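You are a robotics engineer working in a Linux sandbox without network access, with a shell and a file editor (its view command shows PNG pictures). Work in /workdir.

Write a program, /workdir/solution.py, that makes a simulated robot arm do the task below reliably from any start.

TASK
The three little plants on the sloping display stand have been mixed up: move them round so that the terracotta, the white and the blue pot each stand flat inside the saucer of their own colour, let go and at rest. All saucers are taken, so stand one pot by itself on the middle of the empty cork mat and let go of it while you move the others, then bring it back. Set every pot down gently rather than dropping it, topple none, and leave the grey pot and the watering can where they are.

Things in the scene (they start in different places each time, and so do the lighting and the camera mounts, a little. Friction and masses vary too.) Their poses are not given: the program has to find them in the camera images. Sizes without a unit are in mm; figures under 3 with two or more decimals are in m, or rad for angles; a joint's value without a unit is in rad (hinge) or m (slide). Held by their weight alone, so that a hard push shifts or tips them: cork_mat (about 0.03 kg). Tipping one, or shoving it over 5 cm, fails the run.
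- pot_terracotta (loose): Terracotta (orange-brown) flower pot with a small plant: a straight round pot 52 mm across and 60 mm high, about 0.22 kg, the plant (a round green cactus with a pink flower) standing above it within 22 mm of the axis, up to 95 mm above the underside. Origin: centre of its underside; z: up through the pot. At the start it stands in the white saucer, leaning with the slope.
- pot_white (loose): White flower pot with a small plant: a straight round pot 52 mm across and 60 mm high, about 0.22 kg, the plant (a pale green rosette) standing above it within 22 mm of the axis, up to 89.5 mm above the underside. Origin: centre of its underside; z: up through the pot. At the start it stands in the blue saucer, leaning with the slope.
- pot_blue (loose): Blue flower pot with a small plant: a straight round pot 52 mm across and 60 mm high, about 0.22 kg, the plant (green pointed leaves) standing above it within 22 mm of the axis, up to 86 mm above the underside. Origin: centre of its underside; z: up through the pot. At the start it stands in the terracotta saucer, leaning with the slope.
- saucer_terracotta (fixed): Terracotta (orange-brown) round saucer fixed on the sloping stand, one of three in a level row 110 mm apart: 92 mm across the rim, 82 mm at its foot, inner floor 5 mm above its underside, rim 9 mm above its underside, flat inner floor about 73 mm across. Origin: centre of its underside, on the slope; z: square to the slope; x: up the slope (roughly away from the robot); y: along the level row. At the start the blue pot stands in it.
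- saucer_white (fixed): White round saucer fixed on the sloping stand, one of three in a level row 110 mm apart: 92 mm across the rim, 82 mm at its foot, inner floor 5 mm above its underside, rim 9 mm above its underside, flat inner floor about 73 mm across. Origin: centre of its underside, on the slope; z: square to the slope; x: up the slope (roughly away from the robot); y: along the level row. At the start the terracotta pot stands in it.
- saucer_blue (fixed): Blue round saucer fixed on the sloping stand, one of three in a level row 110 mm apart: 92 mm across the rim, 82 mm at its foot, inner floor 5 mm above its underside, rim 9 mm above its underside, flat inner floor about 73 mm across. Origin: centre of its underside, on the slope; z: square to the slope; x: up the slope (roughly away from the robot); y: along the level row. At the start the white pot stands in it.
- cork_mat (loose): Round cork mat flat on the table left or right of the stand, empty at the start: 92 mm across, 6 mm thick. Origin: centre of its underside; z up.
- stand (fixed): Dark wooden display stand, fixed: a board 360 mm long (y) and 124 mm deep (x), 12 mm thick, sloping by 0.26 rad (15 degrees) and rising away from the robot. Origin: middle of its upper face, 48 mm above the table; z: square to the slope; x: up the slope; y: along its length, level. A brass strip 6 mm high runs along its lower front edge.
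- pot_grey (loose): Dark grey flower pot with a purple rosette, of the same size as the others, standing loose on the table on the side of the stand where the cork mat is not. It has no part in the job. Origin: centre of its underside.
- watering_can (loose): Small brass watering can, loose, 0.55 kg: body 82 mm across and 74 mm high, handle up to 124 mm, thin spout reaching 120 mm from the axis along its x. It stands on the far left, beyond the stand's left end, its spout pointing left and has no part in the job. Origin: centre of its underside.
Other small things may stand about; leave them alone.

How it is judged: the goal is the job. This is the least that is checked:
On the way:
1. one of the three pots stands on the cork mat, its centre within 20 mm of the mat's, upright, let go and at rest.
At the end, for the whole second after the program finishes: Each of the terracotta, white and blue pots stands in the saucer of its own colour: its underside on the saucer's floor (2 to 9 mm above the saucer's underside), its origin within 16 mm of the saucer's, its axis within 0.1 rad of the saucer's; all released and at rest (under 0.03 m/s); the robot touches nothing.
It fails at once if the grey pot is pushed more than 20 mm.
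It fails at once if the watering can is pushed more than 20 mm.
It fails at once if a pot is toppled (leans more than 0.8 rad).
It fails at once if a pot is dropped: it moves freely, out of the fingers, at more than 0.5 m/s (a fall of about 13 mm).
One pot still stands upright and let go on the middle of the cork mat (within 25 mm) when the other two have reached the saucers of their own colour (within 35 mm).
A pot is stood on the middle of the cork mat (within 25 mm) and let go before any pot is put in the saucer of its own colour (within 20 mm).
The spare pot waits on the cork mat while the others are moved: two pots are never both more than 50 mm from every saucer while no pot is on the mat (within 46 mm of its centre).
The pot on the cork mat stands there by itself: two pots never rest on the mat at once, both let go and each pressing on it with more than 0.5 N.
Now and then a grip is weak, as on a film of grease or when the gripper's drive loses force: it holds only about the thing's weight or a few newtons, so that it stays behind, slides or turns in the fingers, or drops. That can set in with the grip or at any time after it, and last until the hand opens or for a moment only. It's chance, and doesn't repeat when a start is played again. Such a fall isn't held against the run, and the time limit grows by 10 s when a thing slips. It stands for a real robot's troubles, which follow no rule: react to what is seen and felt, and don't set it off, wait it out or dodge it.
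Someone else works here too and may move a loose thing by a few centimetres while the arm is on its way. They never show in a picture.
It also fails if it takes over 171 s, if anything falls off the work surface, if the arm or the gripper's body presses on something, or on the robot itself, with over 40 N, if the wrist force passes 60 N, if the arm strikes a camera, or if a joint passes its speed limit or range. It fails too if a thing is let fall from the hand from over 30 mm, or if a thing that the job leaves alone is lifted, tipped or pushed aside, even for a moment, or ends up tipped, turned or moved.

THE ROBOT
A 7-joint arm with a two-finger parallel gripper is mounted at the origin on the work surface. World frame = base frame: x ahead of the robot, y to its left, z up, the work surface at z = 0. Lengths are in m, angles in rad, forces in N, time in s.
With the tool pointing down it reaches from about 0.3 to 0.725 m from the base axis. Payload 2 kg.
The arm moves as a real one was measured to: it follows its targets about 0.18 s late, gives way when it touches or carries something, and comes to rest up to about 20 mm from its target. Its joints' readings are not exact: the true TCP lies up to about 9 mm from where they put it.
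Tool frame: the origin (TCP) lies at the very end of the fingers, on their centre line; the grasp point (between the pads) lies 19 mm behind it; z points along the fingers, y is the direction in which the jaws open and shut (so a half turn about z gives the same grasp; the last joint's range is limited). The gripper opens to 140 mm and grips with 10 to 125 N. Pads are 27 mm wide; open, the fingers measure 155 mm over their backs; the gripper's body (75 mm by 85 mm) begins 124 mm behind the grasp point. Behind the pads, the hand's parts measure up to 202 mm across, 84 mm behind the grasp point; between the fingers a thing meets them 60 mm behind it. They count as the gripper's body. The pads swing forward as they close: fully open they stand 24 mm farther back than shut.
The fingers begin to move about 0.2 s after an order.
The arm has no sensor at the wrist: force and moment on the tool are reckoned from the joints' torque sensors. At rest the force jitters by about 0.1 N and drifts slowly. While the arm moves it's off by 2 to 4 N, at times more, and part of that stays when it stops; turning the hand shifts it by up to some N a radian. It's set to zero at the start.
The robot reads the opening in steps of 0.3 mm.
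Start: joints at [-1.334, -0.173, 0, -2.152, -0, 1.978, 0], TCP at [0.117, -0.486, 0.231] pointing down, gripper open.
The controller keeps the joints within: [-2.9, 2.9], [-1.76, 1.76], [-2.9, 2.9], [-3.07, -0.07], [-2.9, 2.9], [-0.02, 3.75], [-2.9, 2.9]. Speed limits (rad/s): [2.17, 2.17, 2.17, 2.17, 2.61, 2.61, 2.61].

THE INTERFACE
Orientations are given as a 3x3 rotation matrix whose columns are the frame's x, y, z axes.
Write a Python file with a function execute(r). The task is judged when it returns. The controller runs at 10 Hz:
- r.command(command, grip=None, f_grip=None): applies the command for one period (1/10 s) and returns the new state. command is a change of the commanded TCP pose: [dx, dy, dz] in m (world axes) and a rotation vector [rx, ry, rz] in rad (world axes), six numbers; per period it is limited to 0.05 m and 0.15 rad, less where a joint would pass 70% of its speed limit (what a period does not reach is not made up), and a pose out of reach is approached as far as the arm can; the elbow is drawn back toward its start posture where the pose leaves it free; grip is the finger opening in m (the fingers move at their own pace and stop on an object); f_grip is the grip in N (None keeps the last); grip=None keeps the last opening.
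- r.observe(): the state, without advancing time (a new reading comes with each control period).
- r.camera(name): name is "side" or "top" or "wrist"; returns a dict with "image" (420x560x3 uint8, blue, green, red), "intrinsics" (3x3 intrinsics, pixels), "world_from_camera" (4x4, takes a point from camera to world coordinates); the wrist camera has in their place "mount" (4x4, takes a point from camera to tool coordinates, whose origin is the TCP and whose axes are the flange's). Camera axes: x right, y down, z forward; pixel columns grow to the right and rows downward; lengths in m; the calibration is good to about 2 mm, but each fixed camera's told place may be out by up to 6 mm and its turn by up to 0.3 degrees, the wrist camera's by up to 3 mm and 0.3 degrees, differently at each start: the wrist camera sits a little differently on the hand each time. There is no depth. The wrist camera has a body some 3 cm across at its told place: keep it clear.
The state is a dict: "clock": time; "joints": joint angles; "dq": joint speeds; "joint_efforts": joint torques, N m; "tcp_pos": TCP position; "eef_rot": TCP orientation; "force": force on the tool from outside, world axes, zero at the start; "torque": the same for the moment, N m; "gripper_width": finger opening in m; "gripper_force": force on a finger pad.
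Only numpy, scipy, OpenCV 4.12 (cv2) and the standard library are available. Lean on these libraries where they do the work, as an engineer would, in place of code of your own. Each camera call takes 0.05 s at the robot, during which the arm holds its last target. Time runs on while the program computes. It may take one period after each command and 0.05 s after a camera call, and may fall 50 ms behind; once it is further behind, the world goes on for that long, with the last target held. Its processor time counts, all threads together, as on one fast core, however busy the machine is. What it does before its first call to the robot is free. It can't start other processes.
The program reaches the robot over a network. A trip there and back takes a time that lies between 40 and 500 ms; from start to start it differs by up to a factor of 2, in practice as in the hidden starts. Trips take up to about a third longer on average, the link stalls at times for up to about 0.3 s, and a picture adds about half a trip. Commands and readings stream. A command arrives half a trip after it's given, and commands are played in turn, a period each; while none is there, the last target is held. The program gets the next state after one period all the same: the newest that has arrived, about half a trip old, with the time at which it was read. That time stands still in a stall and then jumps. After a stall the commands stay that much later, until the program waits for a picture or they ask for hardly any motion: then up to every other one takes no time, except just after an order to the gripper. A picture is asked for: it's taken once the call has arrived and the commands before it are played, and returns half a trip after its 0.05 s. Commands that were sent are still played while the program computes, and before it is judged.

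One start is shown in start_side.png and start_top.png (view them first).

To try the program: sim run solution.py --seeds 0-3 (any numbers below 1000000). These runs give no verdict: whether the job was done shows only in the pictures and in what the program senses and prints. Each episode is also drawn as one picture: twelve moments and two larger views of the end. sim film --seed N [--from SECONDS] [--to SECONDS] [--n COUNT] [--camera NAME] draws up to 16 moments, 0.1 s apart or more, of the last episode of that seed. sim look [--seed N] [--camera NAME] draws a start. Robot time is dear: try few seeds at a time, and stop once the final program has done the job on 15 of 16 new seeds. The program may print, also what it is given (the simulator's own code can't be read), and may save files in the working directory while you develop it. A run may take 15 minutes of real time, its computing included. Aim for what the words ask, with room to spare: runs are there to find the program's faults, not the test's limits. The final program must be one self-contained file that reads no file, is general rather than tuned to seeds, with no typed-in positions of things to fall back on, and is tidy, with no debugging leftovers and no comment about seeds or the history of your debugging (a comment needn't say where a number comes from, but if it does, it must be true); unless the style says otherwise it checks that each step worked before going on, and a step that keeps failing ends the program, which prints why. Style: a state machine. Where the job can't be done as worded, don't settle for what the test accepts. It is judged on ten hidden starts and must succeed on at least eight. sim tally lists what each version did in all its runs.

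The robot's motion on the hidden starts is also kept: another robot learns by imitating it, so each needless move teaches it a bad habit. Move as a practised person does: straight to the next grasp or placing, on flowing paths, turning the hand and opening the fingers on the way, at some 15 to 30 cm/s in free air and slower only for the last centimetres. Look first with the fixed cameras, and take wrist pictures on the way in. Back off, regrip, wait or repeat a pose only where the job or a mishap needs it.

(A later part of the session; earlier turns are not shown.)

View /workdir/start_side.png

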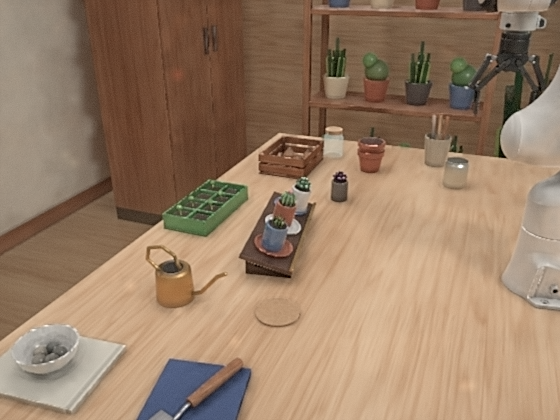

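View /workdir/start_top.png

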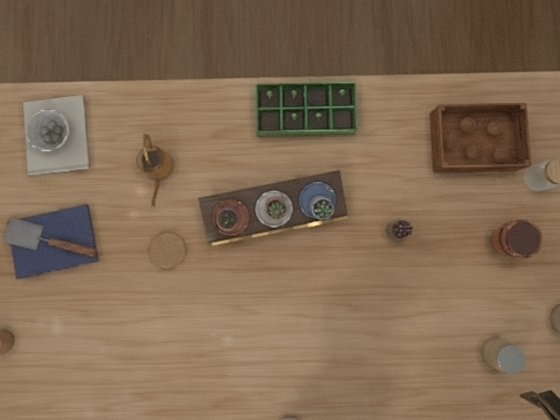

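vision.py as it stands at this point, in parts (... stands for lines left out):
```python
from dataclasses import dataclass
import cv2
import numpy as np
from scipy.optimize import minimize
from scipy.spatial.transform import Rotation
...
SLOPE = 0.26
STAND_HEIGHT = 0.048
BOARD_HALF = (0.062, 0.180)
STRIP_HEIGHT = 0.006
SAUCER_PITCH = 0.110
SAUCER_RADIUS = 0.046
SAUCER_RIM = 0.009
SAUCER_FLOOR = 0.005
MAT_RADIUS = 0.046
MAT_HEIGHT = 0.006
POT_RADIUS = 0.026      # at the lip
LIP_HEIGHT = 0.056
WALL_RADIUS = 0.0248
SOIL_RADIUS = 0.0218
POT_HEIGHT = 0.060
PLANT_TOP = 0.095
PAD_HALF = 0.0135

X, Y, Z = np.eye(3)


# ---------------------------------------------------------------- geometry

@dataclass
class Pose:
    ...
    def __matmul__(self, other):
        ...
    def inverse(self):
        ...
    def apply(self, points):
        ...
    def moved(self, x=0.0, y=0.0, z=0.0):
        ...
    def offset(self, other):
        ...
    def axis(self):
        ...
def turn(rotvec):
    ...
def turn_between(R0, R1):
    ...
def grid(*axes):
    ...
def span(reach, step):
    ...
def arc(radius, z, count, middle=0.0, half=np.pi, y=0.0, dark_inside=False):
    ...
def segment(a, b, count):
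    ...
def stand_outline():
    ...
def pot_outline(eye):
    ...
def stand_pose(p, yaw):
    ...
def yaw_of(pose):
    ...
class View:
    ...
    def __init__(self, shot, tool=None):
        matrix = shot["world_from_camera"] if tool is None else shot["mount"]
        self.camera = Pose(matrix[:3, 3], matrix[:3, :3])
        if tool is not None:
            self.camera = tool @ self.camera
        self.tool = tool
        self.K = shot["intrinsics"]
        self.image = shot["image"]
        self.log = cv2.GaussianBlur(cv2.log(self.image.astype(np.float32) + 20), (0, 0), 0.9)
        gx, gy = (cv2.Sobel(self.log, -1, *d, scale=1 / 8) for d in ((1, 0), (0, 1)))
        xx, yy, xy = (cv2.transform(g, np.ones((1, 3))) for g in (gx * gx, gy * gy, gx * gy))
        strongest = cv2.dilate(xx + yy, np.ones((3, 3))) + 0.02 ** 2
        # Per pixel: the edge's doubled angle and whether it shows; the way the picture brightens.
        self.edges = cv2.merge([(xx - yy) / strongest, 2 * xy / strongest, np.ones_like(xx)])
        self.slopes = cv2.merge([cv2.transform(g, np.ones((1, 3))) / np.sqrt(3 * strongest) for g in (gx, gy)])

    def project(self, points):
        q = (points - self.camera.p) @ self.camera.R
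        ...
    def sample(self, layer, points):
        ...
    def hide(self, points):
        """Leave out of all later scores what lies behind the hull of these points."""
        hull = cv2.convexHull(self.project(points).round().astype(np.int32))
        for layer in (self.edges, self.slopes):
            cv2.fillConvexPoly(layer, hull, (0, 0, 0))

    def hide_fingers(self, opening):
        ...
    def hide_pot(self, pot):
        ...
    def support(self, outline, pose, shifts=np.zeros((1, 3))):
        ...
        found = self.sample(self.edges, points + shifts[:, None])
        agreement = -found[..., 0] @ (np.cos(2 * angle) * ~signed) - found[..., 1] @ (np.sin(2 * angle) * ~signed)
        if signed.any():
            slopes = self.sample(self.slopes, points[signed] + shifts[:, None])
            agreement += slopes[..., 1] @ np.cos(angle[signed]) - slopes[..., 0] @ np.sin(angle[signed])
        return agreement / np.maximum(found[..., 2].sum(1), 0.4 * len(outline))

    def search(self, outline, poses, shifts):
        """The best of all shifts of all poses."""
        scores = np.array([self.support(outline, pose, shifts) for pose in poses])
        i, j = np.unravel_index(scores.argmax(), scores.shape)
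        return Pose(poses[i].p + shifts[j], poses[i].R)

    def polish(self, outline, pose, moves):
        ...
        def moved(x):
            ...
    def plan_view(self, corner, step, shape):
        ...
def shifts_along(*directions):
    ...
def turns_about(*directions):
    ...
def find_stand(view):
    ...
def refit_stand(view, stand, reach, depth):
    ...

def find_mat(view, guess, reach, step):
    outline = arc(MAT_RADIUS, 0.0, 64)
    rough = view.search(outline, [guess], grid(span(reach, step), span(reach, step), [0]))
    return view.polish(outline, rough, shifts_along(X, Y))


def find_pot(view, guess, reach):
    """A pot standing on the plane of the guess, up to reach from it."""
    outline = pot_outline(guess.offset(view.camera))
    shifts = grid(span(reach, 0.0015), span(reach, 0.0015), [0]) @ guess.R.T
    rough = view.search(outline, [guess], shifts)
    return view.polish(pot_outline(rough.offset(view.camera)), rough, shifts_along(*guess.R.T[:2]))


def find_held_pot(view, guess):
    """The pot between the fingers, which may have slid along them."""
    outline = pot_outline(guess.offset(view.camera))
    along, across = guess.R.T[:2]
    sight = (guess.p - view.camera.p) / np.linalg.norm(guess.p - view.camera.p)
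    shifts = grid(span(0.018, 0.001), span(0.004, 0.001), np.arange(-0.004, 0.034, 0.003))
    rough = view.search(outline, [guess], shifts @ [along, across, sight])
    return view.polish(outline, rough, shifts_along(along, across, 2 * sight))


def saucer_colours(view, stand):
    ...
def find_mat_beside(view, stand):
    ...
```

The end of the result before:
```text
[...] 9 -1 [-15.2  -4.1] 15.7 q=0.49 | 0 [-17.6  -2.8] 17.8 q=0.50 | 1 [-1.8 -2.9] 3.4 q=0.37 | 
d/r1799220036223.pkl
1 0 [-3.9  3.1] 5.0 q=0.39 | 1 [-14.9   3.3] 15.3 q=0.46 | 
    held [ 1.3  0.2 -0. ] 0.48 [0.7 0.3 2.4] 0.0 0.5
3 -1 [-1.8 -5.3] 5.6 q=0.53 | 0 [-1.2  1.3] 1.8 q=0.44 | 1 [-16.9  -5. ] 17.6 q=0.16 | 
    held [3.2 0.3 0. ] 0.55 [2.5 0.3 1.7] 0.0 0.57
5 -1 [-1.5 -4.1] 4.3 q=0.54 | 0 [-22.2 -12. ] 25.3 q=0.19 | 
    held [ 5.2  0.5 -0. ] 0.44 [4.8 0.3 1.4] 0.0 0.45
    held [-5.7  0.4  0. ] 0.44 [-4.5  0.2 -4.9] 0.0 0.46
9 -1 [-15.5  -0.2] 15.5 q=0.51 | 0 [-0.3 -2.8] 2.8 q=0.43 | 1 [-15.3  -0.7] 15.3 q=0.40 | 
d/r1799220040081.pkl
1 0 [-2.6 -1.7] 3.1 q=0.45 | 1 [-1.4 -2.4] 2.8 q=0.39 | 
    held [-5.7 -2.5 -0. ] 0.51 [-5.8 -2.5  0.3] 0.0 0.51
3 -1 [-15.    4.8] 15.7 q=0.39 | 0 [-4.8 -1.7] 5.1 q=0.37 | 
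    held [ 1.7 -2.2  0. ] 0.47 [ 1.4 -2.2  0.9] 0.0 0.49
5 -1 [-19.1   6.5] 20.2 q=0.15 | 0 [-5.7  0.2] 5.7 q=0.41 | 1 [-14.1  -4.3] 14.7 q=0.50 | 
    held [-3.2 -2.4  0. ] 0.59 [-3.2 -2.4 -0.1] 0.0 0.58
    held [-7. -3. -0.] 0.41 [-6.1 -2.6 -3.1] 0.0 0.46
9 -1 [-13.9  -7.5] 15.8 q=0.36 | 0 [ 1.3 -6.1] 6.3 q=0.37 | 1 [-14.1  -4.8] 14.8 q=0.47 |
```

```bash
cd /workdir; python3 - <<'E'
s=open('vision.py').read()
def rep(a,b):
    global s
    assert a in s,a
    s=s.replace(a,b)
def block(start,end,new):
    global s
    i=s.index(start);j=s.index(end,i) if end else len(s);s=s[:i]+new+s[j:]
rep("PLANT_TOP = 0.095\n","PLANT_MIDDLE = 0.075\nPLANT_TOP = 0.095\n")
rep("for g in (gx, gy)])\n","for g in (gx, gy)])\n        blue, green, red = cv2.split(self.log)\n        self.green = np.clip((green - np.maximum(red, blue) - 0.02) / 0.06, 0, 1)\n")
rep("(self.edges, self.slopes):","(self.edges, self.slopes, self.green):")
rep("    def search(",'''    def leafiness(self, pot, shifts=np.zeros((1, 3))):
        """The share of green where the pot's plant would be, for each shift of the pot."""
        disc = np.vstack([arc(r, PLANT_MIDDLE, n)[:, :3] for r, n in ((0.005, 6), (0.012, 14), (0.019, 22))])
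        return self.sample(self.green, pot.apply(disc) + shifts[:, None]).mean(1)

    def search(''')
block("def find_pot(","def find_held_pot",'''def find_pot(view, guess, reach):
    """A pot with a green plant standing on the plane of the guess, up to reach from it."""
    shifts = grid(span(reach, 0.003), span(reach, 0.003), [0]) @ guess.R.T
    leafiness = view.leafiness(guess, shifts)
    if leafiness.max() < MIN_LEAFINESS:
        return guess, 0.0
    plant = Pose(guess.p + shifts[leafiness.argmax()], guess.R)
    shifts = grid(span(0.009, 0.001), span(0.009, 0.001), [0]) @ guess.R.T
    outline = pot_outline(plant.offset(view.camera))
    return view.polish(outline, view.search(outline, [plant], shifts), shifts_along(*guess.R.T[:2]))


''')
rep("X, Y, Z = np.eye(3)","""# What a fit must reach to count as found.
MIN_LEAFINESS = 0.08

X, Y, Z = np.eye(3)""")
open('vision.py','w').write(s)
E
cat > t9.py <<'E'
from vision import *
import pickle,glob
np.set_printoptions(precision=1,suppress=True,linewidth=200)
I=[]
for fn in sorted(glob.glob('d/r*')):
    C=[e for e in pickle.load(open(fn,'rb')) if e[0]=='cam']
    st,_=find_stand(View(C[0][2]));print(fn)
    for i in (1,3,5,9):
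        _,_,c,s=C[i];v=View(c,Pose(s['tcp_pos'],s['eef_rot']));v.hide_fingers(s['gripper_width'])
        st,q=refit_stand(v,st,.027,.012);o=''
        for k in(-1,0,1):
            g=st.moved(0,k*.11,.005)
            if abs(v.tool.offset(g)[1])>.14:continue
            p,q=find_pot(v,g,.025);sh=grid(span(.025,.003),span(.025,.003),[0])@g.R.T;l=v.leafiness(g,sh)
            o+=f'{k} {g.offset(p)[:2]*1e3} q={q:.2f} l={l.max():.2f} d={(g.R.T@sh[l.argmax()]-g.offset(p))[:2]*1e3}| '
        print(i,o)
        if i in(5,9):I.append(np.maximum(c['image']//2,(v.green[...,None]*255).astype(np.uint8))[100:300])
cv2.imwrite('d/m.png',np.vstack([np.hstack(I[i:i+2]) for i in range(0,8,2)]))
E
OMP_NUM_THREADS=1 python3 t9.py
```

View /workdir/d/m.png

```text
d/r1799220029083.pkl
1 -1 [ 5.5 -2.4] q=0.45 l=0.16 d=[-5.5  8.4]| 0 [-15.    4.8] q=0.52 l=0.73 d=[0.  1.2]| 
3 0 [-15.2   3.6] q=0.54 l=0.75 d=[0.2 2.4]| 1 [-2.5 -5.2] q=0.53 l=0.42 d=[-0.5 -3.8]| 
5 -1 [-2.   0.3] q=0.43 l=0.46 d=[ 2.  -0.3]| 0 [-18.    3.9] q=0.46 l=0.78 d=[ 0.  -0.9]| 1 [0. 0.] q=0.00 l=0.00 d=[-24. -24.]| 
9 -1 [-1.8  0.3] q=0.41 l=0.45 d=[ 1.8 -0.3]| 0 [-18.1   0.6] q=0.52 l=0.09 d=[ 6.1 -3.6]| 1 [-15.6   1.3] q=0.53 l=0.72 d=[0.6 1.7]| 
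d/r1799220034526.pkl
1 0 [-14.4   1.3] q=0.53 l=0.75 d=[-0.6 -1.3]| 1 [-4.1  5.1] q=0.40 l=0.15 d=[-1.9  9.9]| 
3 -1 [-1.  -5.5] q=0.54 l=0.40 d=[1.  5.5]| 0 [-14.9   2.6] q=0.51 l=0.75 d=[-0.1 -2.6]| 
5 -1 [0. 0.] q=0.00 l=0.00 d=[-24. -24.]| 0 [-15.1   2.8] q=0.44 l=0.76 d=[-2.9  0.2]| 1 [-2. -3.] q=0.41 l=0.47 d=[-1. -6.]| 
9 -1 [-15.2  -4.1] q=0.49 l=0.72 d=[0.2 1.1]| 0 [-17.7  -2.8] q=0.50 l=0.09 d=[ 5.7 -3.2]| 1 [-1.8 -3. ] q=0.37 l=0.46 d=[-1.2 -6. ]| 
d/r1799220036223.pkl
1 0 [-2.1  0.5] q=0.48 l=0.21 d=[-6.9  2.5]| 1 [-15.    3.3] q=0.45 l=0.72 d=[-0.  -0.3]| 
3 -1 [-1.7 -5.4] q=0.53 l=0.50 d=[-4.3  2.4]| 0 [-4.2  1.4] q=0.38 l=0.13 d=[-7.8  7.6]| 1 [0. 0.] q=0.00 l=0.00 d=[-24. -24.]| 
5 -1 [-1.6 -4.1] q=0.54 l=0.36 d=[-4.4  4.1]| 0 [0. 0.] q=0.00 l=0.00 d=[-24. -24.]| 
9 -1 [-15.5  -0.2] q=0.51 l=0.72 d=[0.5 0.2]| 0 [-0.4 -2.8] q=0.43 l=0.41 d=[ 0.4 -3.2]| 1 [-15.2  -0.8] q=0.40 l=0.16 d=[-8.8  6.8]| 
d/r1799220040081.pkl
1 0 [-2.6 -1.7] q=0.45 l=0.24 d=[-3.4  7.7]| 1 [-1.4 -2.3] q=0.39 l=0.46 d=[-4.6  5.3]| 
3 -1 [-14.9   4.9] q=0.38 l=0.76 d=[-0.1  1.1]| 0 [0. 0.] q=0.00 l=0.03 d=[0. 9.]| 
5 -1 [0. 0.] q=0.00 l=0.00 d=[-24. -24.]| 0 [0. 0.] q=0.00 l=0.07 d=[-6. -3.]| 1 [-14.   -4.2] q=0.50 l=0.38 d=[2.  4.2]| 
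9 -1 [-10.   -6.3] q=0.34 l=0.20 d=[4.  6.3]| 0 [ 1.3 -6.2] q=0.37 l=0.43 d=[-1.3 -2.8]| 1 [-14.1  -4.7] q=0.47 l=0.32 d=[2.1 4.7]|
```

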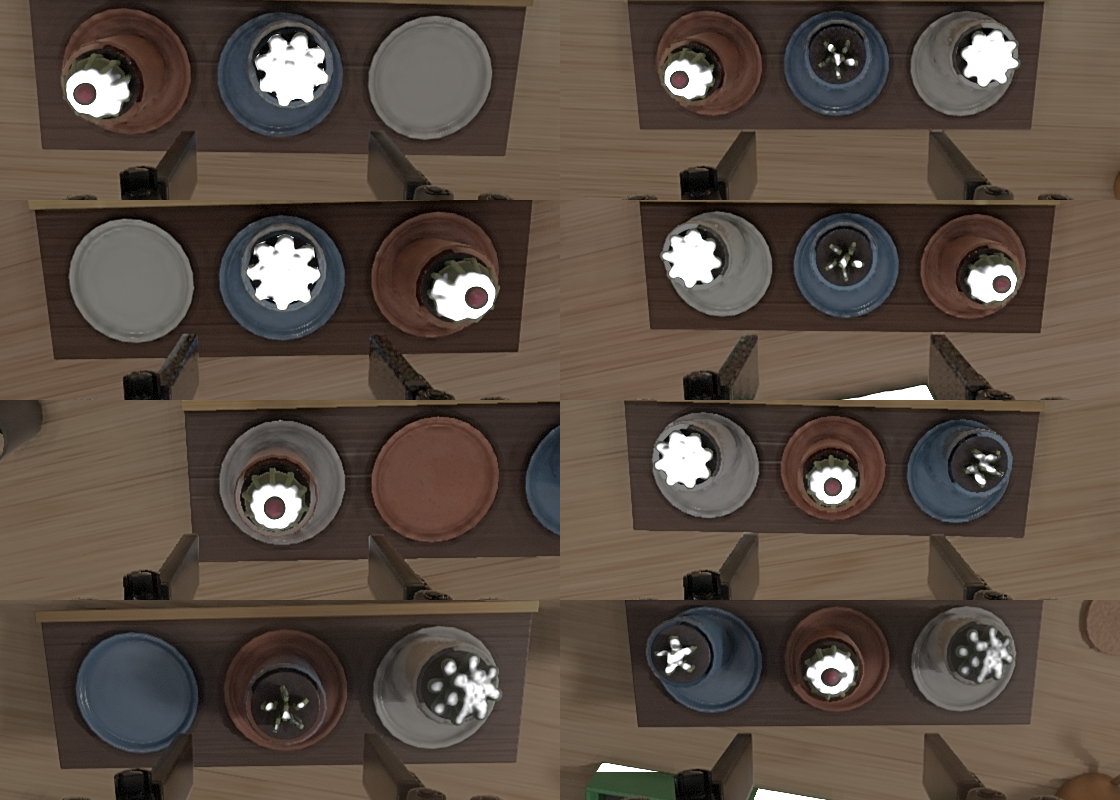

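```bash
cd /workdir; python3 - <<'E'
s=open('vision.py').read()
def rep(a,b):
    global s
    assert a in s,a
    s=s.replace(a,b)
rep("np.clip((green - np.maximum(red, blue) - 0.02) / 0.06, 0, 1)","np.clip(np.minimum(green - red + 0.07, green - (red + blue) / 2 - 0.04) / 0.04, 0, 1)")
rep("    plant = Pose(guess.p + shifts[leafiness.argmax()], guess.R)\n","""    near = np.linalg.norm(shifts - shifts[leafiness.argmax()], axis=1) < POT_RADIUS
    plant = Pose(guess.p + shifts[near & (leafiness > 0.6 * leafiness.max())].mean(0), guess.R)
""")
open('vision.py','w').write(s)
E
sed -i 's/sh\[l.argmax()\]/sh[l>=.6*l.max()].mean(0)/' t9.py; OMP_NUM_THREADS=1 python3 t9.py
cat > ctl.py <<'E'


# ------------------------------------------------------------------ motion

PERIOD = 0.1
LAG = 5                 # periods from a command to the reading that shows it
PEAK_SPEED = 0.32
TRIM_GAIN = 0.2
TRIM_LIMIT = np.array([0.025] * 3 + [0.04] * 3)
GRIP_FORCE = 50.0


class Arm:
    """Streams a path of overlapping minimum-jerk legs, with a trim that cancels the arm's offset."""

    def __init__(self, r):
        self.r = r
        self.state = r.observe()
        self.goal = self.target = self.sent = self.pose
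        self.legs = []
        self.trim = np.zeros(6)
        self.history = [(self.target, self.trim)] * LAG
        self.order = {}

    @property
    def pose(self):
        return Pose(np.array(self.state["tcp_pos"]), np.array(self.state["eef_rot"]))

    @property
    def opening(self):
        return self.state["gripper_width"]

    @property
    def time_left(self):
        return max([duration - elapsed for elapsed, duration, _, _ in self.legs], default=0.0)

    def set_fingers(self, opening):
        self.order = dict(grip=opening, f_grip=GRIP_FORCE)

    def add_leg(self, goal, overlap=0.0, duration=None):
        """Go on to the goal, starting overlap seconds before the legs so far end."""
        shift, swing = goal.p - self.goal.p, turn_between(self.goal.R, goal.R)
        if duration is None:
            length = np.linalg.norm(shift)
            duration = max(1.875 * length / PEAK_SPEED, 0.55 + 4 * length, 2 * np.linalg.norm(swing))
        self.legs.append((-max(self.time_left - overlap, 0.0), duration, shift, swing))
        self.goal = goal

    def halt(self):
        self.goal, self.legs = self.target, []

    def tick(self):
        self.legs = [(elapsed + PERIOD, duration, shift, swing) for elapsed, duration, shift, swing
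                     in self.legs if elapsed + PERIOD < duration - 1e-6]
        p, R = self.goal.p, self.goal.R
        for elapsed, duration, shift, swing in reversed(self.legs):
            u = max(elapsed / duration, 0.0)
            left = 1 - u ** 3 * (10 - 15 * u + 6 * u * u)
            p, R = p - left * shift, turn(-left * swing) @ R
        self.target = Pose(p, R)
        command = Pose(p + self.trim[:3], turn(self.trim[3:]) @ R)
        change = np.r_[command.p - self.sent.p, turn_between(self.sent.R, command.R)]
        self.state = self.r.command(change, **self.order)
        self.sent, self.order = command, {}
        self.history = self.history[1:] + [(self.target, self.trim)]

    def lean(self, offset):
        """Ease the trim toward an offset that is expected."""
        self.trim = self.trim + TRIM_GAIN * (np.r_[offset, 0, 0, 0] - self.trim)

    def steer(self, *directions):
        """Trim the measured error along these directions, and that of the hand's turn."""
        target, trim = self.history[0]
        step = trim + np.r_[target.p - self.pose.p, turn_between(self.pose.R, target.R)] - self.trim
        step[:3] = sum(d * (d @ step[:3]) for d in directions)
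        self.trim = np.clip(self.trim + TRIM_GAIN * step, -TRIM_LIMIT, TRIM_LIMIT)

    def look(self):
        shot = self.r.camera("wrist")
        self.state = self.r.observe()
        self.history = [(self.target, self.trim)] * LAG
        view = View(shot, self.pose)
        view.hide_fingers(self.opening)
        return view


# --------------------------------------------------------------------- job

MAT = "mat"
STARTS_IN = {"terracotta": "white", "white": "blue", "blue": "terracotta"}
GLAZED = ("white", "blue")

HAND_ON_POT = Pose(0.027 * Z, np.diag([1.0, -1.0, -1.0]))
OPEN = 0.082
HOLDING = (0.045, 0.056)    # openings with a pot between the fingers
HOVER = 0.092               # above the grasp, the fingertips clear of the plant
LOW_CARRY, HIGH_CARRY = 0.158, 0.205    # fingertip heights: over an empty stand, over other pots
CREEP_SPEED = 0.016
GLAZED_OFFSET = -0.009      # glaze on glaze slides, so such a pot is set down near the lower rim
MAX_TRIES = 4


class Stuck(Exception):
    """A step keeps failing."""


class PotSorter:
    """The state machine: each state is a method that returns the next state, or None at the end."""

    def __init__(self, r):
        self.r = r
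        self.arm = Arm(r)
        self.failures = Counter()
        self.stand = self.mat = None
        self.stand_seen_close = False
        self.slots = {}                 # saucer colour -> -1, 0 or 1 along the row
        self.place = dict(STARTS_IN)    # pot colour -> saucer colour, MAT, or None when astray
        self.pots = {}                  # pot colour -> pose
        self.spare = None               # the pot that waits on the mat
        self.colour = None              # the pot being moved
        self.held = None                # its pose in the tool frame

    def run(self):
        state = self.survey
        while state:
            state = state()

    # -- helpers

    def say(self, text):
        print(f"{self.arm.state['clock']:5.1f} s  {text}")

    def retry(self, why, state):
        self.failures[why] += 1
        if self.failures[why] >= MAX_TRIES:
            raise Stuck(why)
        self.say(why)
        return state

    def seat(self, place):
        """Where a pot's underside is when it stands in the middle of a saucer or of the mat."""
        if place == MAT:
            return self.mat
        return self.stand.moved(y=self.slots[place] * SAUCER_PITCH, z=SAUCER_FLOOR)

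    def destination(self, colour):
        others_home = all(self.place[c] == c for c in self.place if c != colour)
        first_placing = colour == self.spare and self.place[colour] != colour
        return MAT if first_placing and not others_home and not self.spare_back else colour

    def aim(self):
        place = self.destination(self.colour)
        return self.seat(place).moved(x=GLAZED_OFFSET if place in GLAZED else 0.0)

    def holding(self):
        return HOLDING[0] < self.arm.opening < HOLDING[1]

    def expected_trim(self, seat, loaded):
        """Joint friction and the load leave the hand short of its target, most of all on the slope."""
        sloping = seat.axis[2] < 0.99
        forward = (0.013 if loaded else 0.008) if sloping else 0.002
        return seat.R @ [forward, 0.0, 0.005 if loaded else 0.002]

    def plan_travel(self, goal, height):
        """Up along the fingers to at least this height, across, and down along the fingers."""
        arm = self.arm

        def raised(pose):
            return pose.moved(z=min(height - pose.p[2], 1.0) / pose.axis[2]) if pose.p[2] < height else pose

        if arm.goal.p[2] < height - 0.002:
            arm.add_leg(raised(arm.goal), overlap=arm.time_left)
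        arm.add_leg(raised(goal), overlap=0.35)
        if goal.p[2] < height:
            arm.add_leg(goal, overlap=0.5)

    def fly(self, goal):
        """Take the empty hand to a pose."""
        arm = self.arm
        long_way = np.linalg.norm(goal.p - arm.goal.p) > 0.1
        self.plan_travel(goal, max(arm.goal.p[2], 0.172) if long_way else 0.0)
        while arm.legs:
            arm.lean(self.expected_trim(goal @ HAND_ON_POT.inverse(), loaded=False))
            arm.tick()

    def update_stand(self, view, depth):
        reach = 0.009 if self.stand_seen_close else 0.027
        stand, score = refit_stand(view, self.stand, reach, depth if self.stand_seen_close else 0.012)
        print('        stand', (stand.p - self.stand.p) * 1e3, round(score, 2))  #DEV
        if score < MIN_STAND_SCORE:
            return False
        if not self.stand_seen_close:
            shift = stand.p - self.stand.p
            self.mat = Pose(self.mat.p + shift, self.mat.R)
            self.pots = {c: Pose(pot.p + shift, stand.R) for c, pot in self.pots.items()}
        self.stand, self.stand_seen_close = stand, True
        return True

    # -- states

    def survey(self):
        """Find the stand, the saucers' colours and the mat from above, and choose the spare pot."""
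        view = View(self.r.camera("top"))
        self.stand, stand_score = find_stand(view)
        self.mat, mat_score = find_mat_beside(view, self.stand)
        print('        top', self.stand.p * 1e3, round(stand_score, 2), self.mat.p * 1e3, round(mat_score, 2))  #DEV
        if stand_score < MIN_STAND_SCORE or mat_score < MIN_MAT_SCORE:
            return self.retry("the top camera does not show the stand and the mat", self.survey)
        self.slots = saucer_colours(view, self.stand)
        self.pots = {c: self.seat(place) for c, place in self.place.items()}
        self.spare = min(self.pots, key=lambda c: np.linalg.norm(self.pots[c].p - self.mat.p))
        self.spare_back = False
        self.arm.set_fingers(OPEN)
        return self.choose

    def choose(self):
        """Take a pot whose destination is free, a stray one first."""
        ready = [c for c in self.place if self.destination(c) not in self.place.values()]
        if not ready:
            return self.inspect
        self.colour = min(ready, key=lambda c: self.place[c] is not None)
        self.say(f"{self.colour} pot: {self.place[self.colour]} -> {self.destination(self.colour)}")
        return self.approach

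    def approach(self):
        """Come over the pot and find it with the wrist camera."""
        place, guess = self.place[self.colour], self.pots[self.colour]
        self.fly(guess.moved(z=HOVER) @ HAND_ON_POT)
        view = self.arm.look()
        if place in self.slots:
            if not self.update_stand(view, depth=0.004):
                return self.retry("the wrist camera does not show the stand", self.approach)
            guess = self.seat(place)
        pot, score = find_pot(view, guess, 0.036 if place in self.slots else 0.06)
        print('        pot', guess.offset(pot) * 1e3, round(score, 2))  #DEV
        if score < MIN_POT_SCORE:
            return self.retry(f"the {self.colour} pot is not where it was", self.search)
        self.pots[self.colour] = pot
        if np.hypot(*pot.offset(self.arm.goal)[:2]) > 0.03:
            return self.retry(f"the {self.colour} pot has moved", self.approach)
        return self.grasp

    def grasp(self):
        """Go down round the pot and close the fingers."""
        arm, pot = self.arm, self.pots[self.colour]
        along, across = pot.R.T[:2]
        sideways = abs(pot.offset(arm.goal)[1])
        arm.add_leg(pot.moved(z=HOVER) @ HAND_ON_POT, duration=0.6)
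        arm.add_leg(pot @ HAND_ON_POT, overlap=0.6 if sideways < 0.008 else 0.3, duration=1.3)
        rest = arm.state["force"]
        while arm.legs:
            arm.steer(*((along, across) if arm.time_left < 0.35 else (across,)))
            arm.tick()
            if (arm.state["force"] - rest) @ pot.axis > BLOCKED_FORCE:
                arm.halt()
                arm.add_leg(pot.moved(z=HOVER) @ HAND_ON_POT)
                return self.retry("the fingers met something on the way down", self.approach)
        arm.steer(along, across)
        arm.tick()
        arm.set_fingers(0.0)
        for _ in range(20):
            arm.tick()
            if arm.state["gripper_force"] > 0.5 * GRIP_FORCE or arm.opening < HOLDING[0]:
                break
        print('        grasp', pot.offset(arm.pose) * 1e3, arm.opening, arm.state['gripper_force'], _)  #DEV
        if not self.holding():
            self.let_go(pot)
            return self.retry(f"the fingers did not close on the {self.colour} pot", self.approach)
        held = arm.pose.inverse() @ pot
        self.held = Pose(held.p * [1, 0, 1], held.R)
        self.place[self.colour] = None
        return self.carry

    def carry(self):
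        """Lift the pot and bring it over its destination."""
        arm, aim = self.arm, self.aim()
        goal = aim.moved(z=0.105 if self.destination(self.colour) == MAT else 0.05) @ self.held.inverse()
        route = np.linspace(arm.goal.p, goal.p, 30)
        crossing = any(np.linalg.norm((route - pot.moved(z=PLANT_MIDDLE).p)[:, :2], axis=1).min() < 0.08
                       for c, pot in self.pots.items() if c != self.colour)
        self.plan_travel(goal, HIGH_CARRY if crossing else LOW_CARRY)
        while arm.legs:
            arm.lean(self.expected_trim(aim, loaded=True))
            arm.tick()
            if not self.holding():
                return self.lost
        return self.sight

    def sight(self):
        """See how the pot sits in the fingers, and where exactly it is to go."""
        view = self.arm.look()
        if not self.holding():
            return self.lost
        expected = view.tool @ self.held
        pot, score = find_held_pot(view, expected)
        print('        held', expected.offset(pot) * 1e3, round(score, 2))  #DEV
        if score >= MIN_POT_SCORE:
            if expected.offset(pot)[2] > -0.006:    # too little to tell from the grasp's own height
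                ray = pot.p - view.camera.p
                pot = Pose(pot.p - ray * expected.offset(pot)[2] / (ray @ pot.axis), pot.R)
            self.held = view.tool.inverse() @ pot
        view.hide_pot(view.tool @ self.held)
        if self.destination(self.colour) != MAT:
            self.update_stand(view, depth=0.0)
            return self.lower
        mat, score = find_mat(view, self.mat, 0.06, 0.0015)
        print('        mat', (mat.p - self.mat.p) * 1e3, round(score, 2))  #DEV
        if score < MIN_MAT_SCORE:
            raise Stuck('mat')
        self.mat = mat
        return self.lower

    def lower(self):
        """Go down, the last of the way slowly, until the pot is felt to stand."""
        arm, aim = self.arm, self.aim()
        along, across = aim.R.T[:2]
        height = aim.offset(arm.goal @ self.held)[2]
        sideways = np.hypot(*aim.offset(arm.goal @ self.held)[:2])
        arm.add_leg(aim.moved(z=height) @ self.held.inverse(), duration=0.6)
        arm.add_leg(aim.moved(z=0.012) @ self.held.inverse(), overlap=0.6 if sideways < 0.015 else 0.3,
                    duration=0.7 + 4 * height)
        pushes, heights = [], []
        while self.holding():
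            slow = arm.time_left < 0.35
            if slow:
                arm.goal = Pose(arm.goal.p - CREEP_SPEED * PERIOD * aim.axis, arm.goal.R)
            arm.steer(*((along, across) if slow else (across,)))
            clock = arm.state["clock"]
            arm.tick()
            if arm.state["clock"] == clock:
                continue
            height = aim.offset(arm.pose @ self.held)[2]
            pushes.append(arm.state["force"] @ aim.axis)
            heights.append(height)
            free = [push for push, h in zip(pushes, heights) if h > height + 0.002][-6:]
            if len(free) < 3:
                continue
            push, stopped = pushes[-1] - np.median(free), heights[-2] - height < 0.0007
            if (stopped and push > (2.5 if height < 0.004 else 6.0)) or height < -0.008:
                print('        contact', aim.offset(arm.pose @ self.held) * 1e3, aim.offset(arm.target @ self.held)[2] * 1e3, np.array(pushes[-9:]) - np.median(free), np.array(heights[-9:]) * 1e3)  #DEV
                return self.release
            if aim.offset(arm.target @ self.held)[2] < -0.035:
                print('        deep', aim.offset(arm.pose @ self.held) * 1e3, np.array(pushes[-20:]) - np.median(free), np.array(heights[-20:]) * 1e3)  #DEV
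                return self.release
        return self.lost

    def let_go(self, pot):
        """Stop pressing, open the fingers and start the way up."""
        arm = self.arm
        arm.halt()
        pressed = max(pot.axis @ (arm.pose.p - arm.goal.p), 0.0)
        arm.add_leg(Pose(arm.goal.p + pressed * pot.axis, arm.goal.R), duration=0.4)
        arm.set_fingers(OPEN)
        for _ in range(20):
            arm.tick()
            if arm.opening > HOLDING[1]:
                break
        else:
            raise Stuck("the fingers do not open")
        arm.add_leg(arm.goal.moved(z=-HOVER), overlap=0.4)

    def release(self):
        place, pot = self.destination(self.colour), self.aim()
        self.let_go(pot)
        self.place[self.colour], self.pots[self.colour] = place, pot
        self.spare_back |= place == self.spare
        return self.check_mat if place == MAT else self.choose

    def check_mat(self):
        """On the way up, make sure that the pot stands on the middle of the mat."""
        while self.arm.legs:
            self.arm.tick()
        view = self.arm.look()
        pot, pot_score = find_pot(view, self.mat, 0.036)
        view.hide_pot(pot)
        mat, mat_score = find_mat(view, self.mat, 0.05, 0.0015)
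        print('        check', self.mat.offset(pot) * 1e3, round(pot_score, 2), self.mat.offset(mat) * 1e3, round(mat_score, 2))  #DEV
        if pot_score < MIN_POT_SCORE:
            return self.retry(f"the {self.colour} pot does not stand on the mat", self.search)
        self.pots[self.colour] = pot
        if mat_score >= MIN_MAT_SCORE:
            self.mat = mat
        if np.linalg.norm(self.mat.offset(pot)) > 0.014:
            self.place[self.colour] = None
            return self.retry(f"the {self.colour} pot is off the middle of the mat", self.choose)
        return self.choose

    def lost(self):
        self.arm.halt()
        self.say('LOST')
        self.arm.set_fingers(OPEN)
        self.fly(self.arm.goal.moved(z=-0.08))
        return self.search

    def search(self):
        self.arm.look(); self.r.camera('top'); self.r.camera('side')
        raise Stuck('search')

    def inspect(self):
        """Draw back over the stand and check that every pot stands in its saucer."""
        self.fly(self.stand.moved(z=0.15) @ HAND_ON_POT)
        view = self.arm.look()
        if not self.update_stand(view, depth=0.004):
            return self.retry("the wrist camera does not show the stand", self.inspect)
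        for colour in self.place:
            pot, score = find_pot(view, self.seat(colour), 0.036)
            print('        final', colour, self.seat(colour).offset(pot) * 1e3, round(np.linalg.norm(self.seat(colour).offset(pot) * 1e3), 1), round(score, 2))  #DEV
        self.say("done")
        return None


MIN_STAND_SCORE, MIN_MAT_SCORE, MIN_POT_SCORE, BLOCKED_FORCE = 0.38, 0.25, 0.27, 9.0


def execute(r):
    np.set_printoptions(precision=1, suppress=True, linewidth=200)  #DEV
    try:
        PotSorter(r).run()
    except Stuck as why:
        print(f"Giving up: {why}")
E
sed -i '1i from collections import Counter' vision.py
cat vision.py ctl.py rec.py > dev.py; sim run dev.py --seeds 4-9
```

```text
d/r1799220029083.pkl
1 -1 [ 5.5 -2.5] q=0.45 l=0.31 d=[-2.7  0.8]| 0 [-15.1   4.8] q=0.52 l=0.80 d=[ 0.7 -2.2]| 
3 0 [-15.2   3.6] q=0.54 l=0.81 d=[0.7 2.7]| 1 [-2.5 -5.1] q=0.52 l=0.66 d=[-2.6 -0.7]| 
5 -1 [-1.9  0.4] q=0.43 l=0.69 d=[-1.9  3.9]| 0 [-18.   4.] q=0.46 l=0.83 d=[3.9 0.7]| 1 [0. 0.] q=0.00 l=0.00 d=[0. 0.]| 
9 -1 [-1.8  0.4] q=0.41 l=0.68 d=[-2.1  3.9]| 0 [-18.2   0.6] q=0.52 l=0.26 d=[4.8 0.7]| 1 [-15.5   1.4] q=0.52 l=0.85 d=[ 1.  -2.6]| 
d/r1799220034526.pkl
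1 0 [-14.5   1.2] q=0.53 l=0.81 d=[0.3 2.1]| 1 [-4.1  5.2] q=0.41 l=0.29 d=[-2.3 -0.5]| 
3 -1 [-1.  -5.1] q=0.53 l=0.65 d=[-1.3  1.1]| 0 [-14.9   2.6] q=0.51 l=0.86 d=[ 0.4 -2.4]| 
5 -1 [0. 0.] q=0.00 l=0.00 d=[0. 0.]| 0 [-15.4   1. ] q=0.44 l=0.83 d=[1.1 0.7]| 1 [-2.1 -3.1] q=0.40 l=0.69 d=[-1.4 -3.6]| 
9 -1 [-15.1  -3.9] q=0.49 l=0.82 d=[0.8 2.5]| 0 [-17.7  -2.7] q=0.50 l=0.30 d=[3.7 0.8]| 1 [-1.8 -2.9] q=0.37 l=0.66 d=[-1.9 -4. ]| 
d/r1799220036223.pkl
1 0 [-2.1  0.5] q=0.47 l=0.38 d=[-3.   2.9]| 1 [-14.9   2.7] q=0.46 l=0.84 d=[0.6 0.9]| 
3 -1 [-1.9 -5.2] q=0.53 l=0.71 d=[-1.2  4.1]| 0 [-1.2  1.3] q=0.44 l=0.27 d=[-1.2  0.8]| 1 [0. 0.] q=0.00 l=0.00 d=[-0. -0.]| 
5 -1 [-1.5 -4.1] q=0.55 l=0.61 d=[-1.   0.9]| 0 [0. 0.] q=0.00 l=0.00 d=[ 0. -0.]| 
9 -1 [-15.5  -0.1] q=0.52 l=0.83 d=[1.2 2.1]| 0 [-0.5 -2.6] q=0.43 l=0.61 d=[-1.7 -0.4]| 1 [-15.3  -0.7] q=0.41 l=0.36 d=[ 1.7 -3.1]| 
d/r1799220040081.pkl
1 0 [-4.6  1. ] q=0.44 l=0.39 d=[-1.2  0.7]| 1 [-1.4 -2.4] q=0.39 l=0.64 d=[-5.3  0.6]| 
3 -1 [-17.3   5.2] q=0.39 l=0.79 d=[3.  0.3]| 0 [-4.8 -1.6] q=0.37 l=0.23 d=[1.1 0.9]| 
5 -1 [0. 0.] q=0.00 l=0.00 d=[ 0. -0.]| 0 [-5.7  0.2] q=0.41 l=0.23 d=[1.9 0.1]| 1 [-14.1  -4.3] q=0.50 l=0.72 d=[ 0.3 -0.2]| 
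9 -1 [-13.8  -7.5] q=0.36 l=0.33 d=[0.9 2.9]| 0 [ 1.2 -6.1] q=0.37 l=0.60 d=[-4.   0.4]| 1 [-14.   -4.7] q=0.47 l=0.69 d=[ 0.9 -0.2]| 
seed 4: ran (49.56 s, 0.55 s of it while the program computed)
  peaks (forces smoothed over 0.04 s; joint_speed as a share of its limit): {'wrist_N': 9.4, 'joint_speed': 0.26}
  printed:
            top [621.    0.6  48. ] 0.64 [ 487.7 -301.8    6. ] 0.46
      0.0 s  white pot: blue -> mat
            stand [11.3 -6.3 -4.7] 0.47
            pot [-16.5   1.2  -0. ] 0.42
            grasp [-0.5  0.  28.2] 0.05022 50.477052284404635 5
            held [1.7 0.  7.2] 0.48
            mat [-5.2  1.   0. ] 0.43
            contact [ 0.  -0.  -1.3] -11.999999999999991 [-0.6  0.4 -0.   0.   0.1 -0.5 -0.7  4.4  2.8] [ 6.   5.4  5.3  4.7  3.5  1.8  0.3 -1.4 -1.3]
            check [-0.6 -1.   0. ] 0.4 [ 1.4 -0.7  0. ] 0.31
     13.8 s  blue pot: terracotta -> blue
            stand [0.5 1.8 5.5] 0.6
            pot [-1.7  6.6  0. ] 0.4
            grasp [-0.6 -0.1 28.5] 0.049896 50.6156727988855 5
            held [-1.3 -0.1  1.5] 0.55
            stand [-3.8  0.2 -1. ] 0.46
            contact [ 1.7  0.4 -0.1] -8.799999999999917 [-0.8  0.1 -0.2 -0.3  0.2  0.2 -0.1 -1.2  3.3] [15.1  9.2  6.2  4.3  3.6  2.9  1.9  0.3 -0.1]
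     25.1 s  terracotta pot: white -> terracotta
            stand [3.5 0.4 0.4] 0.64
            pot [1.2 3.  0. ] 0.52
            grasp [ 0.7  0.4 28.3] 0.049572000000000005 50.920349466650805 5
            held [-0.9 -0.1  1.4] 0.52
            stand [ 0.7  4.9 -0.1] 0.51
            contact [ 0.4 -0.2  1.9] -7.199999999999881 [-0.   0.  -0.7  1.3  1.5  1.9  1.6  3.5  3.6] [21.9 14.1  8.5  5.3  4.1  3.5  3.1  2.   1.9]
     33.7 s  white pot: mat -> white
            pot [ 0.1 -0.6  0. ] 0.42
            grasp [-0.4  1.4 27.5] 0.05022 50.094982007608095 5
            held [-1.1 -0.6  6.5] 0.4
            stand [-2.2 -4.3 -0.3] 0.46
            contact [ 1.2 -0.1 -4. ] -15.199999999999921 [-0.1 -0.6 -0.3  0.1  0.8  1.4  0.7  3.3  4.1] [ 5.2  4.3  3.2  1.6 -0.1 -1.7 -3.3 -4.  -4. ]
            stand [ 0.9 -0.9  5.6] 0.62
            final terracotta [0.1 5.9 0. ] 5.9 0.37
            final white [-15.2  -0.   -0. ] 15.2 0.44
            final blue [-15.4  -1.3   0. ] 15.5 0.4
     48.1 s  done
    LOG /workdir/d/r1799220606591.pkl
seed 5: ran (52.18 s, 0.53 s of it while the program computed)
  peaks (forces smoothed over 0.04 s; joint_speed as a share of its limit): {'wrist_N': 9.56, 'joint_speed': 0.3}
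  printed:
            top [613.2  19.2  48. ] 0.65 [527.4 324.9   6. ] 0.5
      0.0 s  white pot: blue -> mat
            stand [ 5.9 -1.6 -1. ] 0.61
            pot [-17.9   2.   -0. ] 0.39
            grasp [-0.4 -1.4 27.7] 0.049572000000000005 50.89029456114076 6
            held [3.9 0.8 3.8] 0.47
            mat [5.4 0.2 0. ] 0.28
            contact [ 1.6  2.1 -0.5] -8.799999999999976 [-0.8  0.4 -0.4 -0.5  1.1  1.3  2.   7.5  5.8] [24.5 11.9  5.6  3.2  2.3  1.7  0.7 -0.5 -0.5]
            check [2.2 1.  0. ] 0.4 [-2.2  0.3  0. ] 0.35
     15.2 s  blue pot: terracotta -> blue
            stand [-1.2 -2.2  3. ] 0.63
            pot [ 0.7 -1.3 -0. ] 0.42
            grasp [ 0.1  0.3 27.7] 0.049572000000000005 50.64769816628541 6
            held [3.7 0.3 0.9] 0.57
            stand [6.3 1.2 1.6] 0.42
            contact [ 1.7  0.3 -0.5] -13.60000000000018 [-0.7 -0.1  0.1  0.6  0.2  0.7  1.2  2.   3.1] [ 5.9  4.6  4.2  3.4  2.2  0.6 -0.5 -0.5 -0.5]
     26.7 s  terracotta pot: white -> terracotta
            stand [-5.6 -0.4 -1.8] 0.66
            pot [-3.4  1.4 -0. ] 0.37
            grasp [ 0.   0.6 27.1] 0.049896 50.626446945243515 6
            held [-2.   0.3  1. ] 0.42
            stand [ 5.8 -0.1  1.5] 0.43
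            contact [1.1 0.3 0.2] -11.99999999999989 [-0.4 -0.2  0.2  0.2  0.9 -0.3 -0.5 -0.2  4.6] [11.8  8.1  6.4  5.4  4.5  3.5  2.1  0.5  0.2]
     36.1 s  white pot: mat -> white
            pot [ 0.1 -0.9  0. ] 0.38
            grasp [ 0.6 -0.3 27.4] 0.049572000000000005 50.320834045251104 6
            held [-1.   0.9  3.3] 0.37
            stand [ 1.2 -3.6  0.4] 0.39
            contact [ 1.   0.2 -3.3] -13.599999999999755 [-0.4 -1.2 -0.2  0.6  0.8  0.2 -0.3  4.5  3.9] [ 5.2  4.1  3.3  2.5  1.3 -0.3 -2.  -3.3 -3.3]
            stand [-6.9  3.   1.9] 0.66
            final terracotta [ 8.6 -1.3 -0. ] 8.7 0.28
            final white [-18.   -3.7  -0. ] 18.4 0.41
            final blue [-17.3  -0.9   0. ] 17.3 0.37
     50.7 s  done
    LOG /workdir/d/r1799220593086.pkl
seed 6: ran (50.34 s, 0.65 s of it while the program computed)
  peaks (forces smoothed over 0.04 s; joint_speed as a share of its limit): {'wrist_N': 9.99, 'joint_speed': 0.25}
  printed:
            top [591.1 -11.6  48. ] 0.63 [451.6 318.9   6. ] 0.42
      0.0 s  white pot: blue -> mat
            stand [10.2  0.4 -0.6] 0.6
            pot [-15.3   1.5   0. ] 0.36
            grasp [-0.8 -0.1 28.1] 0.049572000000000005 51.09708039069005 5
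            held [2.  0.7 5.5] 0.47
            mat [5.9 3.1 0. ] 0.43
            contact [-0.9  2.2 -1.7] -10.399999999999977 [ 0.2  0.5 -0.2 -0.3  0.5 -0.6  0.2  1.9  5.6] [14.6  8.6  5.2  4.5  3.9  2.9  2.2 -1.1 -1.7]
            check [-4.   0.4  0. ] 0.32 [0.1 2.  0. ] 0.32
     14.6 s  blue pot: terracotta -> blue
            stand [-3.1 -1.7  5.7] 0.65
            pot [ 0.7  3.1 -0. ] 0.4
            grasp [ 0.4 -0.6 27.3] 0.049248 52.046427984028014 6
            held [2.3 0.7 1.1] 0.53
            stand [ 0.1  1.7 -0. ] 0.43
            contact [ 1.9 -0.1 -0.4] -10.399999999999787 [-1.2 -1.2 -0.   0.   0.6  0.1  0.4  9.2  3.4] [ 9.3  6.5  5.4  4.8  4.   2.6  1.1 -0.5 -0.4]
     26.0 s  terracotta pot: white -> terracotta
            stand [ 0.4 -1.6  0.7] 0.63
            pot [ 5.8 -0.7 -0. ] 0.37
            grasp [ 2.5  0.5 28. ] 0.049572000000000005 50.318546788184904 5
            held [-2.   0.6  2. ] 0.44
            stand [-1.1  0.  -0.3] 0.57
            contact [ 2.8 -0.1 -0.1] -8.800000000000006 [-0.1 -0.9 -0.1  0.1  0.2  0.7  1.5  3.6  6.4] [13.6  7.7  4.8  3.6  3.   2.2  1.2 -0.1 -0.1]
     34.5 s  white pot: mat -> white
            pot [2.8 1.2 0. ] 0.41
            grasp [ 0.2 -0.5 27.8] 0.049572000000000005 50.43672283388827 5
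            held [-0.3  0.9  5.1] 0.39
            stand [2.1 0.4 0.6] 0.54
            contact [ 0.9  0.3 -6. ] -15.1999999999999 [ 0.  -0.5  0.2  0.3  0.3 -0.2 -0.2 -0.5  3.4] [ 4.8  4.   2.8  1.3 -0.5 -2.3 -3.9 -5.5 -6. ]
            stand [-0.2 -1.4  4.2] 0.68
            final terracotta [ 4.3 -2.1  0. ] 4.8 0.32
            final white [-18.   -0.3  -0. ] 18.0 0.44
            final blue [-15.6   0.4  -0. ] 15.6 0.43
     48.9 s  done
    LOG /workdir/d/r1799220591404.pkl
seed 7: ran (49.26 s, 0.51 s of it while the program computed)
  peaks (forces smoothed over 0.04 s; joint_speed as a share of its limit): {'wrist_N': 11.91, 'joint_speed': 0.26}
  printed:
            top [598.5  22.   48. ] 0.75 [488.7 327.2   6. ] 0.46
      0.0 s  blue pot: terracotta -> mat
            stand [ 8.7 -0.9  2.6] 0.68
            pot [0.3 1.1 0. ] 0.39
            grasp [-0.2 -0.1 29.1] 0.049572000000000005 50.86824992009568 5
            held [ 0.5 -1.1  2.3] 0.58
            mat [-2.3 -1.5  0. ] 0.4
            contact [ 0.8  0.1 -1.8] -15.199999999999973 [-0.5 -0.1 -0.   0.   0.8  0.6  0.3  4.2  6.9] [ 6.8  6.   4.9  3.4  2.   0.7 -0.9 -1.8 -1.8]
            check [ 1.8 -0.4  0. ] 0.49 [0.6 4.9 0. ] 0.36
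     15.1 s  terracotta pot: white -> terracotta
            stand [-0.4 -1.4  2.4] 0.7
            pot [ 1.2  6.2 -0. ] 0.53
            grasp [ 0.9 -1.7 28.3] 0.049248 51.16038920846222 5
            held [-0.9 -0.7  0.6] 0.58
            stand [0.4 2.  0. ] 0.6
            contact [ 1.1 -0.1 -0.5] -10.39999999999994 [ 0.1  0.6 -0.4 -0.1 -0.2 -0.7  0.1  2.1  2.6] [ 7.4  4.5  3.1  2.6  1.8  0.8 -0.5 -0.5 -0.5]
     24.4 s  white pot: blue -> white
            stand [-2.2 -2.3 -0.4] 0.77
            pot [-14.9  -5.7   0. ] 0.45
            grasp [ 0.3  1.1 27.9] 0.049572000000000005 50.280341201723786 5
            held [ 1.7 -1.  -0.4] 0.44
            stand [1.8 1.4 0.4] 0.53
            contact [ 3.5  0.  -0.6] -10.399999999999899 [ 0.  -0.1 -0.1  0.3  0.7  0.1 -0.2 -0.7  3.7] [10.   6.9  5.8  5.2  4.4  3.1  1.5 -0.2 -0.6]
     33.6 s  blue pot: mat -> blue
            pot [-2.  -0.3  0. ] 0.43
            grasp [ 2.3  1.9 27.5] 0.049572000000000005 50.354024300201274 5
            held [ 1.4 -1.   0.9] 0.51
            stand [-2.7 -1.3 -0.7] 0.47
            contact [ 0.3  0.4 -1.7] -13.59999999999995 [ 0.1 -0.2  0.6  0.5  0.1 -0.1 -0.7 -0.5  2.9] [10.1  7.8  6.   4.6  3.5  2.   0.4 -1.2 -1.7]
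            stand [ 2.8 -0.5  1.4] 0.7
            final terracotta [ 1.7  1.8 -0. ] 2.4 0.43
            final white [-15.5   0.8  -0. ] 15.5 0.45
            final blue [-15.4  -0.3   0. ] 15.4 0.43
     47.9 s  done
    LOG /workdir/d/r1799220587906.pkl
seed 8: ran (49.69 s, 0.53 s of it while the program computed)
  peaks (forces smoothed over 0.04 s; joint_speed as a share of its limit): {'wrist_N': 10.94, 'joint_speed': 0.3}; upsets: ['cork_mat was moved 16 mm at 7.1 s']
  printed:
            top [577.   26.5  48. ] 0.7 [486.  305.2   6. ] 0.42
      0.0 s  blue pot: terracotta -> mat
            stand [ 7.2  0.5 -3.7] 0.63
            pot [ 4.  -0.6  0. ] 0.42
            grasp [-2.   0.5 28.2] 0.049572000000000005 51.15729901024224 5
            held [ 3.7 -0.9 -2.9] 0.39
            mat [11.4  7.4  0. ] 0.6
            contact [ 2.1  3.5 -1.1] -10.399999999999984 [-1.4 -0.3 -0.1  0.3  0.1  0.3 -0.3 11.   6.1] [ 9.3  7.   6.   4.9  3.8  2.2  0.6 -1.1 -1.1]
            check [3.4 2.9 0. ] 0.43 [-2.8  0.1  0. ] 0.32
     14.4 s  terracotta pot: white -> terracotta
            stand [-1.6 -2.4  6.1] 0.68
            pot [1.1 2.1 0. ] 0.43
            grasp [-0.   0.1 27.7] 0.049572000000000005 50.63473091532387 5
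            held [-0.1 -1.3  4.1] 0.47
            stand [-1.   5.6 -0. ] 0.4
            contact [ 1.5 -0.3 -0.5] -10.39999999999989 [-0.3 -0.  -0.2  0.2  0.   0.7  0.8  5.   6.4] [ 9.2  5.8  4.3  3.6  2.9  1.9  0.2 -0.5 -0.5]
     25.3 s  white pot: blue -> white
            stand [ 1.  -5.   0.9] 0.67
            pot [-14.9  -1.5   0. ] 0.45
            grasp [ 2.5 -0.  27.9] 0.049572000000000005 50.589931985596195 5
            held [ 1.1 -1.2  0.9] 0.36
            stand [7.2 0.5 1.9] 0.4
            contact [0.6 0.2 0.2] -10.400000000000116 [-1.1 -0.1 -0.2  0.1  0.3  0.5 -0.7  0.2  4.2] [10.7  7.8  6.5  5.8  4.9  3.7  2.1  0.7  0.2]
     34.2 s  blue pot: mat -> blue
            pot [-0.6 -0.7  0. ] 0.45
            grasp [ 0.4 -0.8 27.1] 0.049572000000000005 50.934568432403466 6
            held [-1.8 -0.9  7.5] 0.52
            stand [-7.3  0.  -1.9] 0.5
            contact [ 0.7  0.4 -6.2] -15.199999999999918 [ 0.5  0.7 -0.  -0.5 -0.9  0.  -0.6  4.9  3.7] [ 3.5  2.7  1.5  0.1 -1.6 -3.4 -5.1 -6.3 -6.2]
            stand [ 0.8 -1.1  6. ] 0.65
            final terracotta [-0.9  6.3  0. ] 6.3 0.31
            final white [-15.2  -0.4  -0. ] 15.3 0.54
            final blue [-18.3   0.    0. ] 18.3 0.49
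     48.2 s  done
    LOG /workdir/d/r1799220727144.pkl
seed 9: ran (48.43 s, 0.56 s of it while the program computed)
  peaks (forces smoothed over 0.04 s; joint_speed as a share of its limit): {'wrist_N': 9.76, 'joint_speed': 0.26}; upsets: ['cork_mat was moved 22 mm at 8.4 s']
  printed:
            top [626.7 -10.2  48. ] 0.72 [ 459.6 -309.7    6. ] 0.46
      0.0 s  blue pot: terracotta -> mat
            stand [-2.8 -7.1  1.7] 0.65
            pot [ 6.2  3.8 -0. ] 0.44
            grasp [ 0.4 -0.8 28.1] 0.049572000000000005 50.849108028633054 5
            held [0.7 1.4 4.1] 0.61
            mat [-19.5 -13.7   0. ] 0.43
            contact [-0.2 -0.8 -2.1] -13.599999999999975 [ 0.7  0.5 -0.   0.  -0.8 -0.9  4.5  2.2  2.7] [ 4.9  4.6  3.9  2.7  1.1 -0.4 -2.2 -2.1 -2.1]
            check [-0.6 -1.2  0. ] 0.47 [4.  0.1 0. ] 0.56
     14.0 s  terracotta pot: white -> terracotta
            stand [1.2 1.2 1.9] 0.64
            pot [-2.7  3.6 -0. ] 0.39
            grasp [ 1.2  0.5 28.2] 0.049572000000000005 50.78976803663824 5
            held [0.9 1.  1.2] 0.44
            stand [-1.8 -1.1 -0.5] 0.62
            contact [ 2.1  0.1 -0.2] -10.39999999999979 [-0.4  0.7 -0.2 -0.2  0.2  0.7  0.7  5.5  5.3] [ 9.4  6.2  5.1  4.6  3.7  2.4  0.9 -0.2 -0.2]
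     23.4 s  white pot: blue -> white
            stand [2.  1.4 1.9] 0.72
            pot [-14.8   3.3   0. ] 0.43
            grasp [ 0.  -0.7 28. ] 0.049248 50.627875086211134 5
            held [0.6 1.5 2.2] 0.45
            stand [-1.5 -0.3 -0.4] 0.41
            contact [ 2.3  0.4 -0.3] -11.999999999999888 [-0.5  1.3  0.9  0.3 -0.3 -0.9 -0.   1.6  2.8] [ 6.4  5.2  4.6  3.8  2.5  1.  -0.3 -0.3 -0.3]
     32.7 s  blue pot: mat -> blue
            pot [-2.9 -0.9  0. ] 0.39
            grasp [-0.1 -2.4 28.2] 0.049572000000000005 50.53714402783953 6
            held [3.6 1.4 2.2] 0.59
            stand [1.2 1.5 0.4] 0.57
            contact [ 1.3 -0.3 -3. ] -12.000000000000052 [-0.1  0.9  0.7  0.1 -0.6 -0.4 -0.3  0.   3.3] [ 6.5  5.2  4.5  3.8  2.5  0.7 -1.  -2.5 -3. ]
            stand [-0.2 -2.   0. ] 0.67
            final terracotta [ 2.7 -2.1 -0. ] 3.4 0.32
            final white [-15.   -0.3  -0. ] 15.0 0.47
            final blue [-15.1  -0.1  -0. ] 15.1 0.38
     47.0 s  done
    LOG /workdir/d/r1799220735448.pkl
seed 4 drawn, picture: /workdir/pics/film_13_4.png
seed 5 drawn, picture: /workdir/pics/film_13_5.png
seed 6 drawn, picture: /workdir/pics/film_13_6.png
seed 7 drawn, picture: /workdir/pics/film_13_7.png
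seed 8 drawn, picture: /workdir/pics/film_13_8.png
seed 9 drawn, picture: /workdir/pics/film_13_9.png
6 run
```

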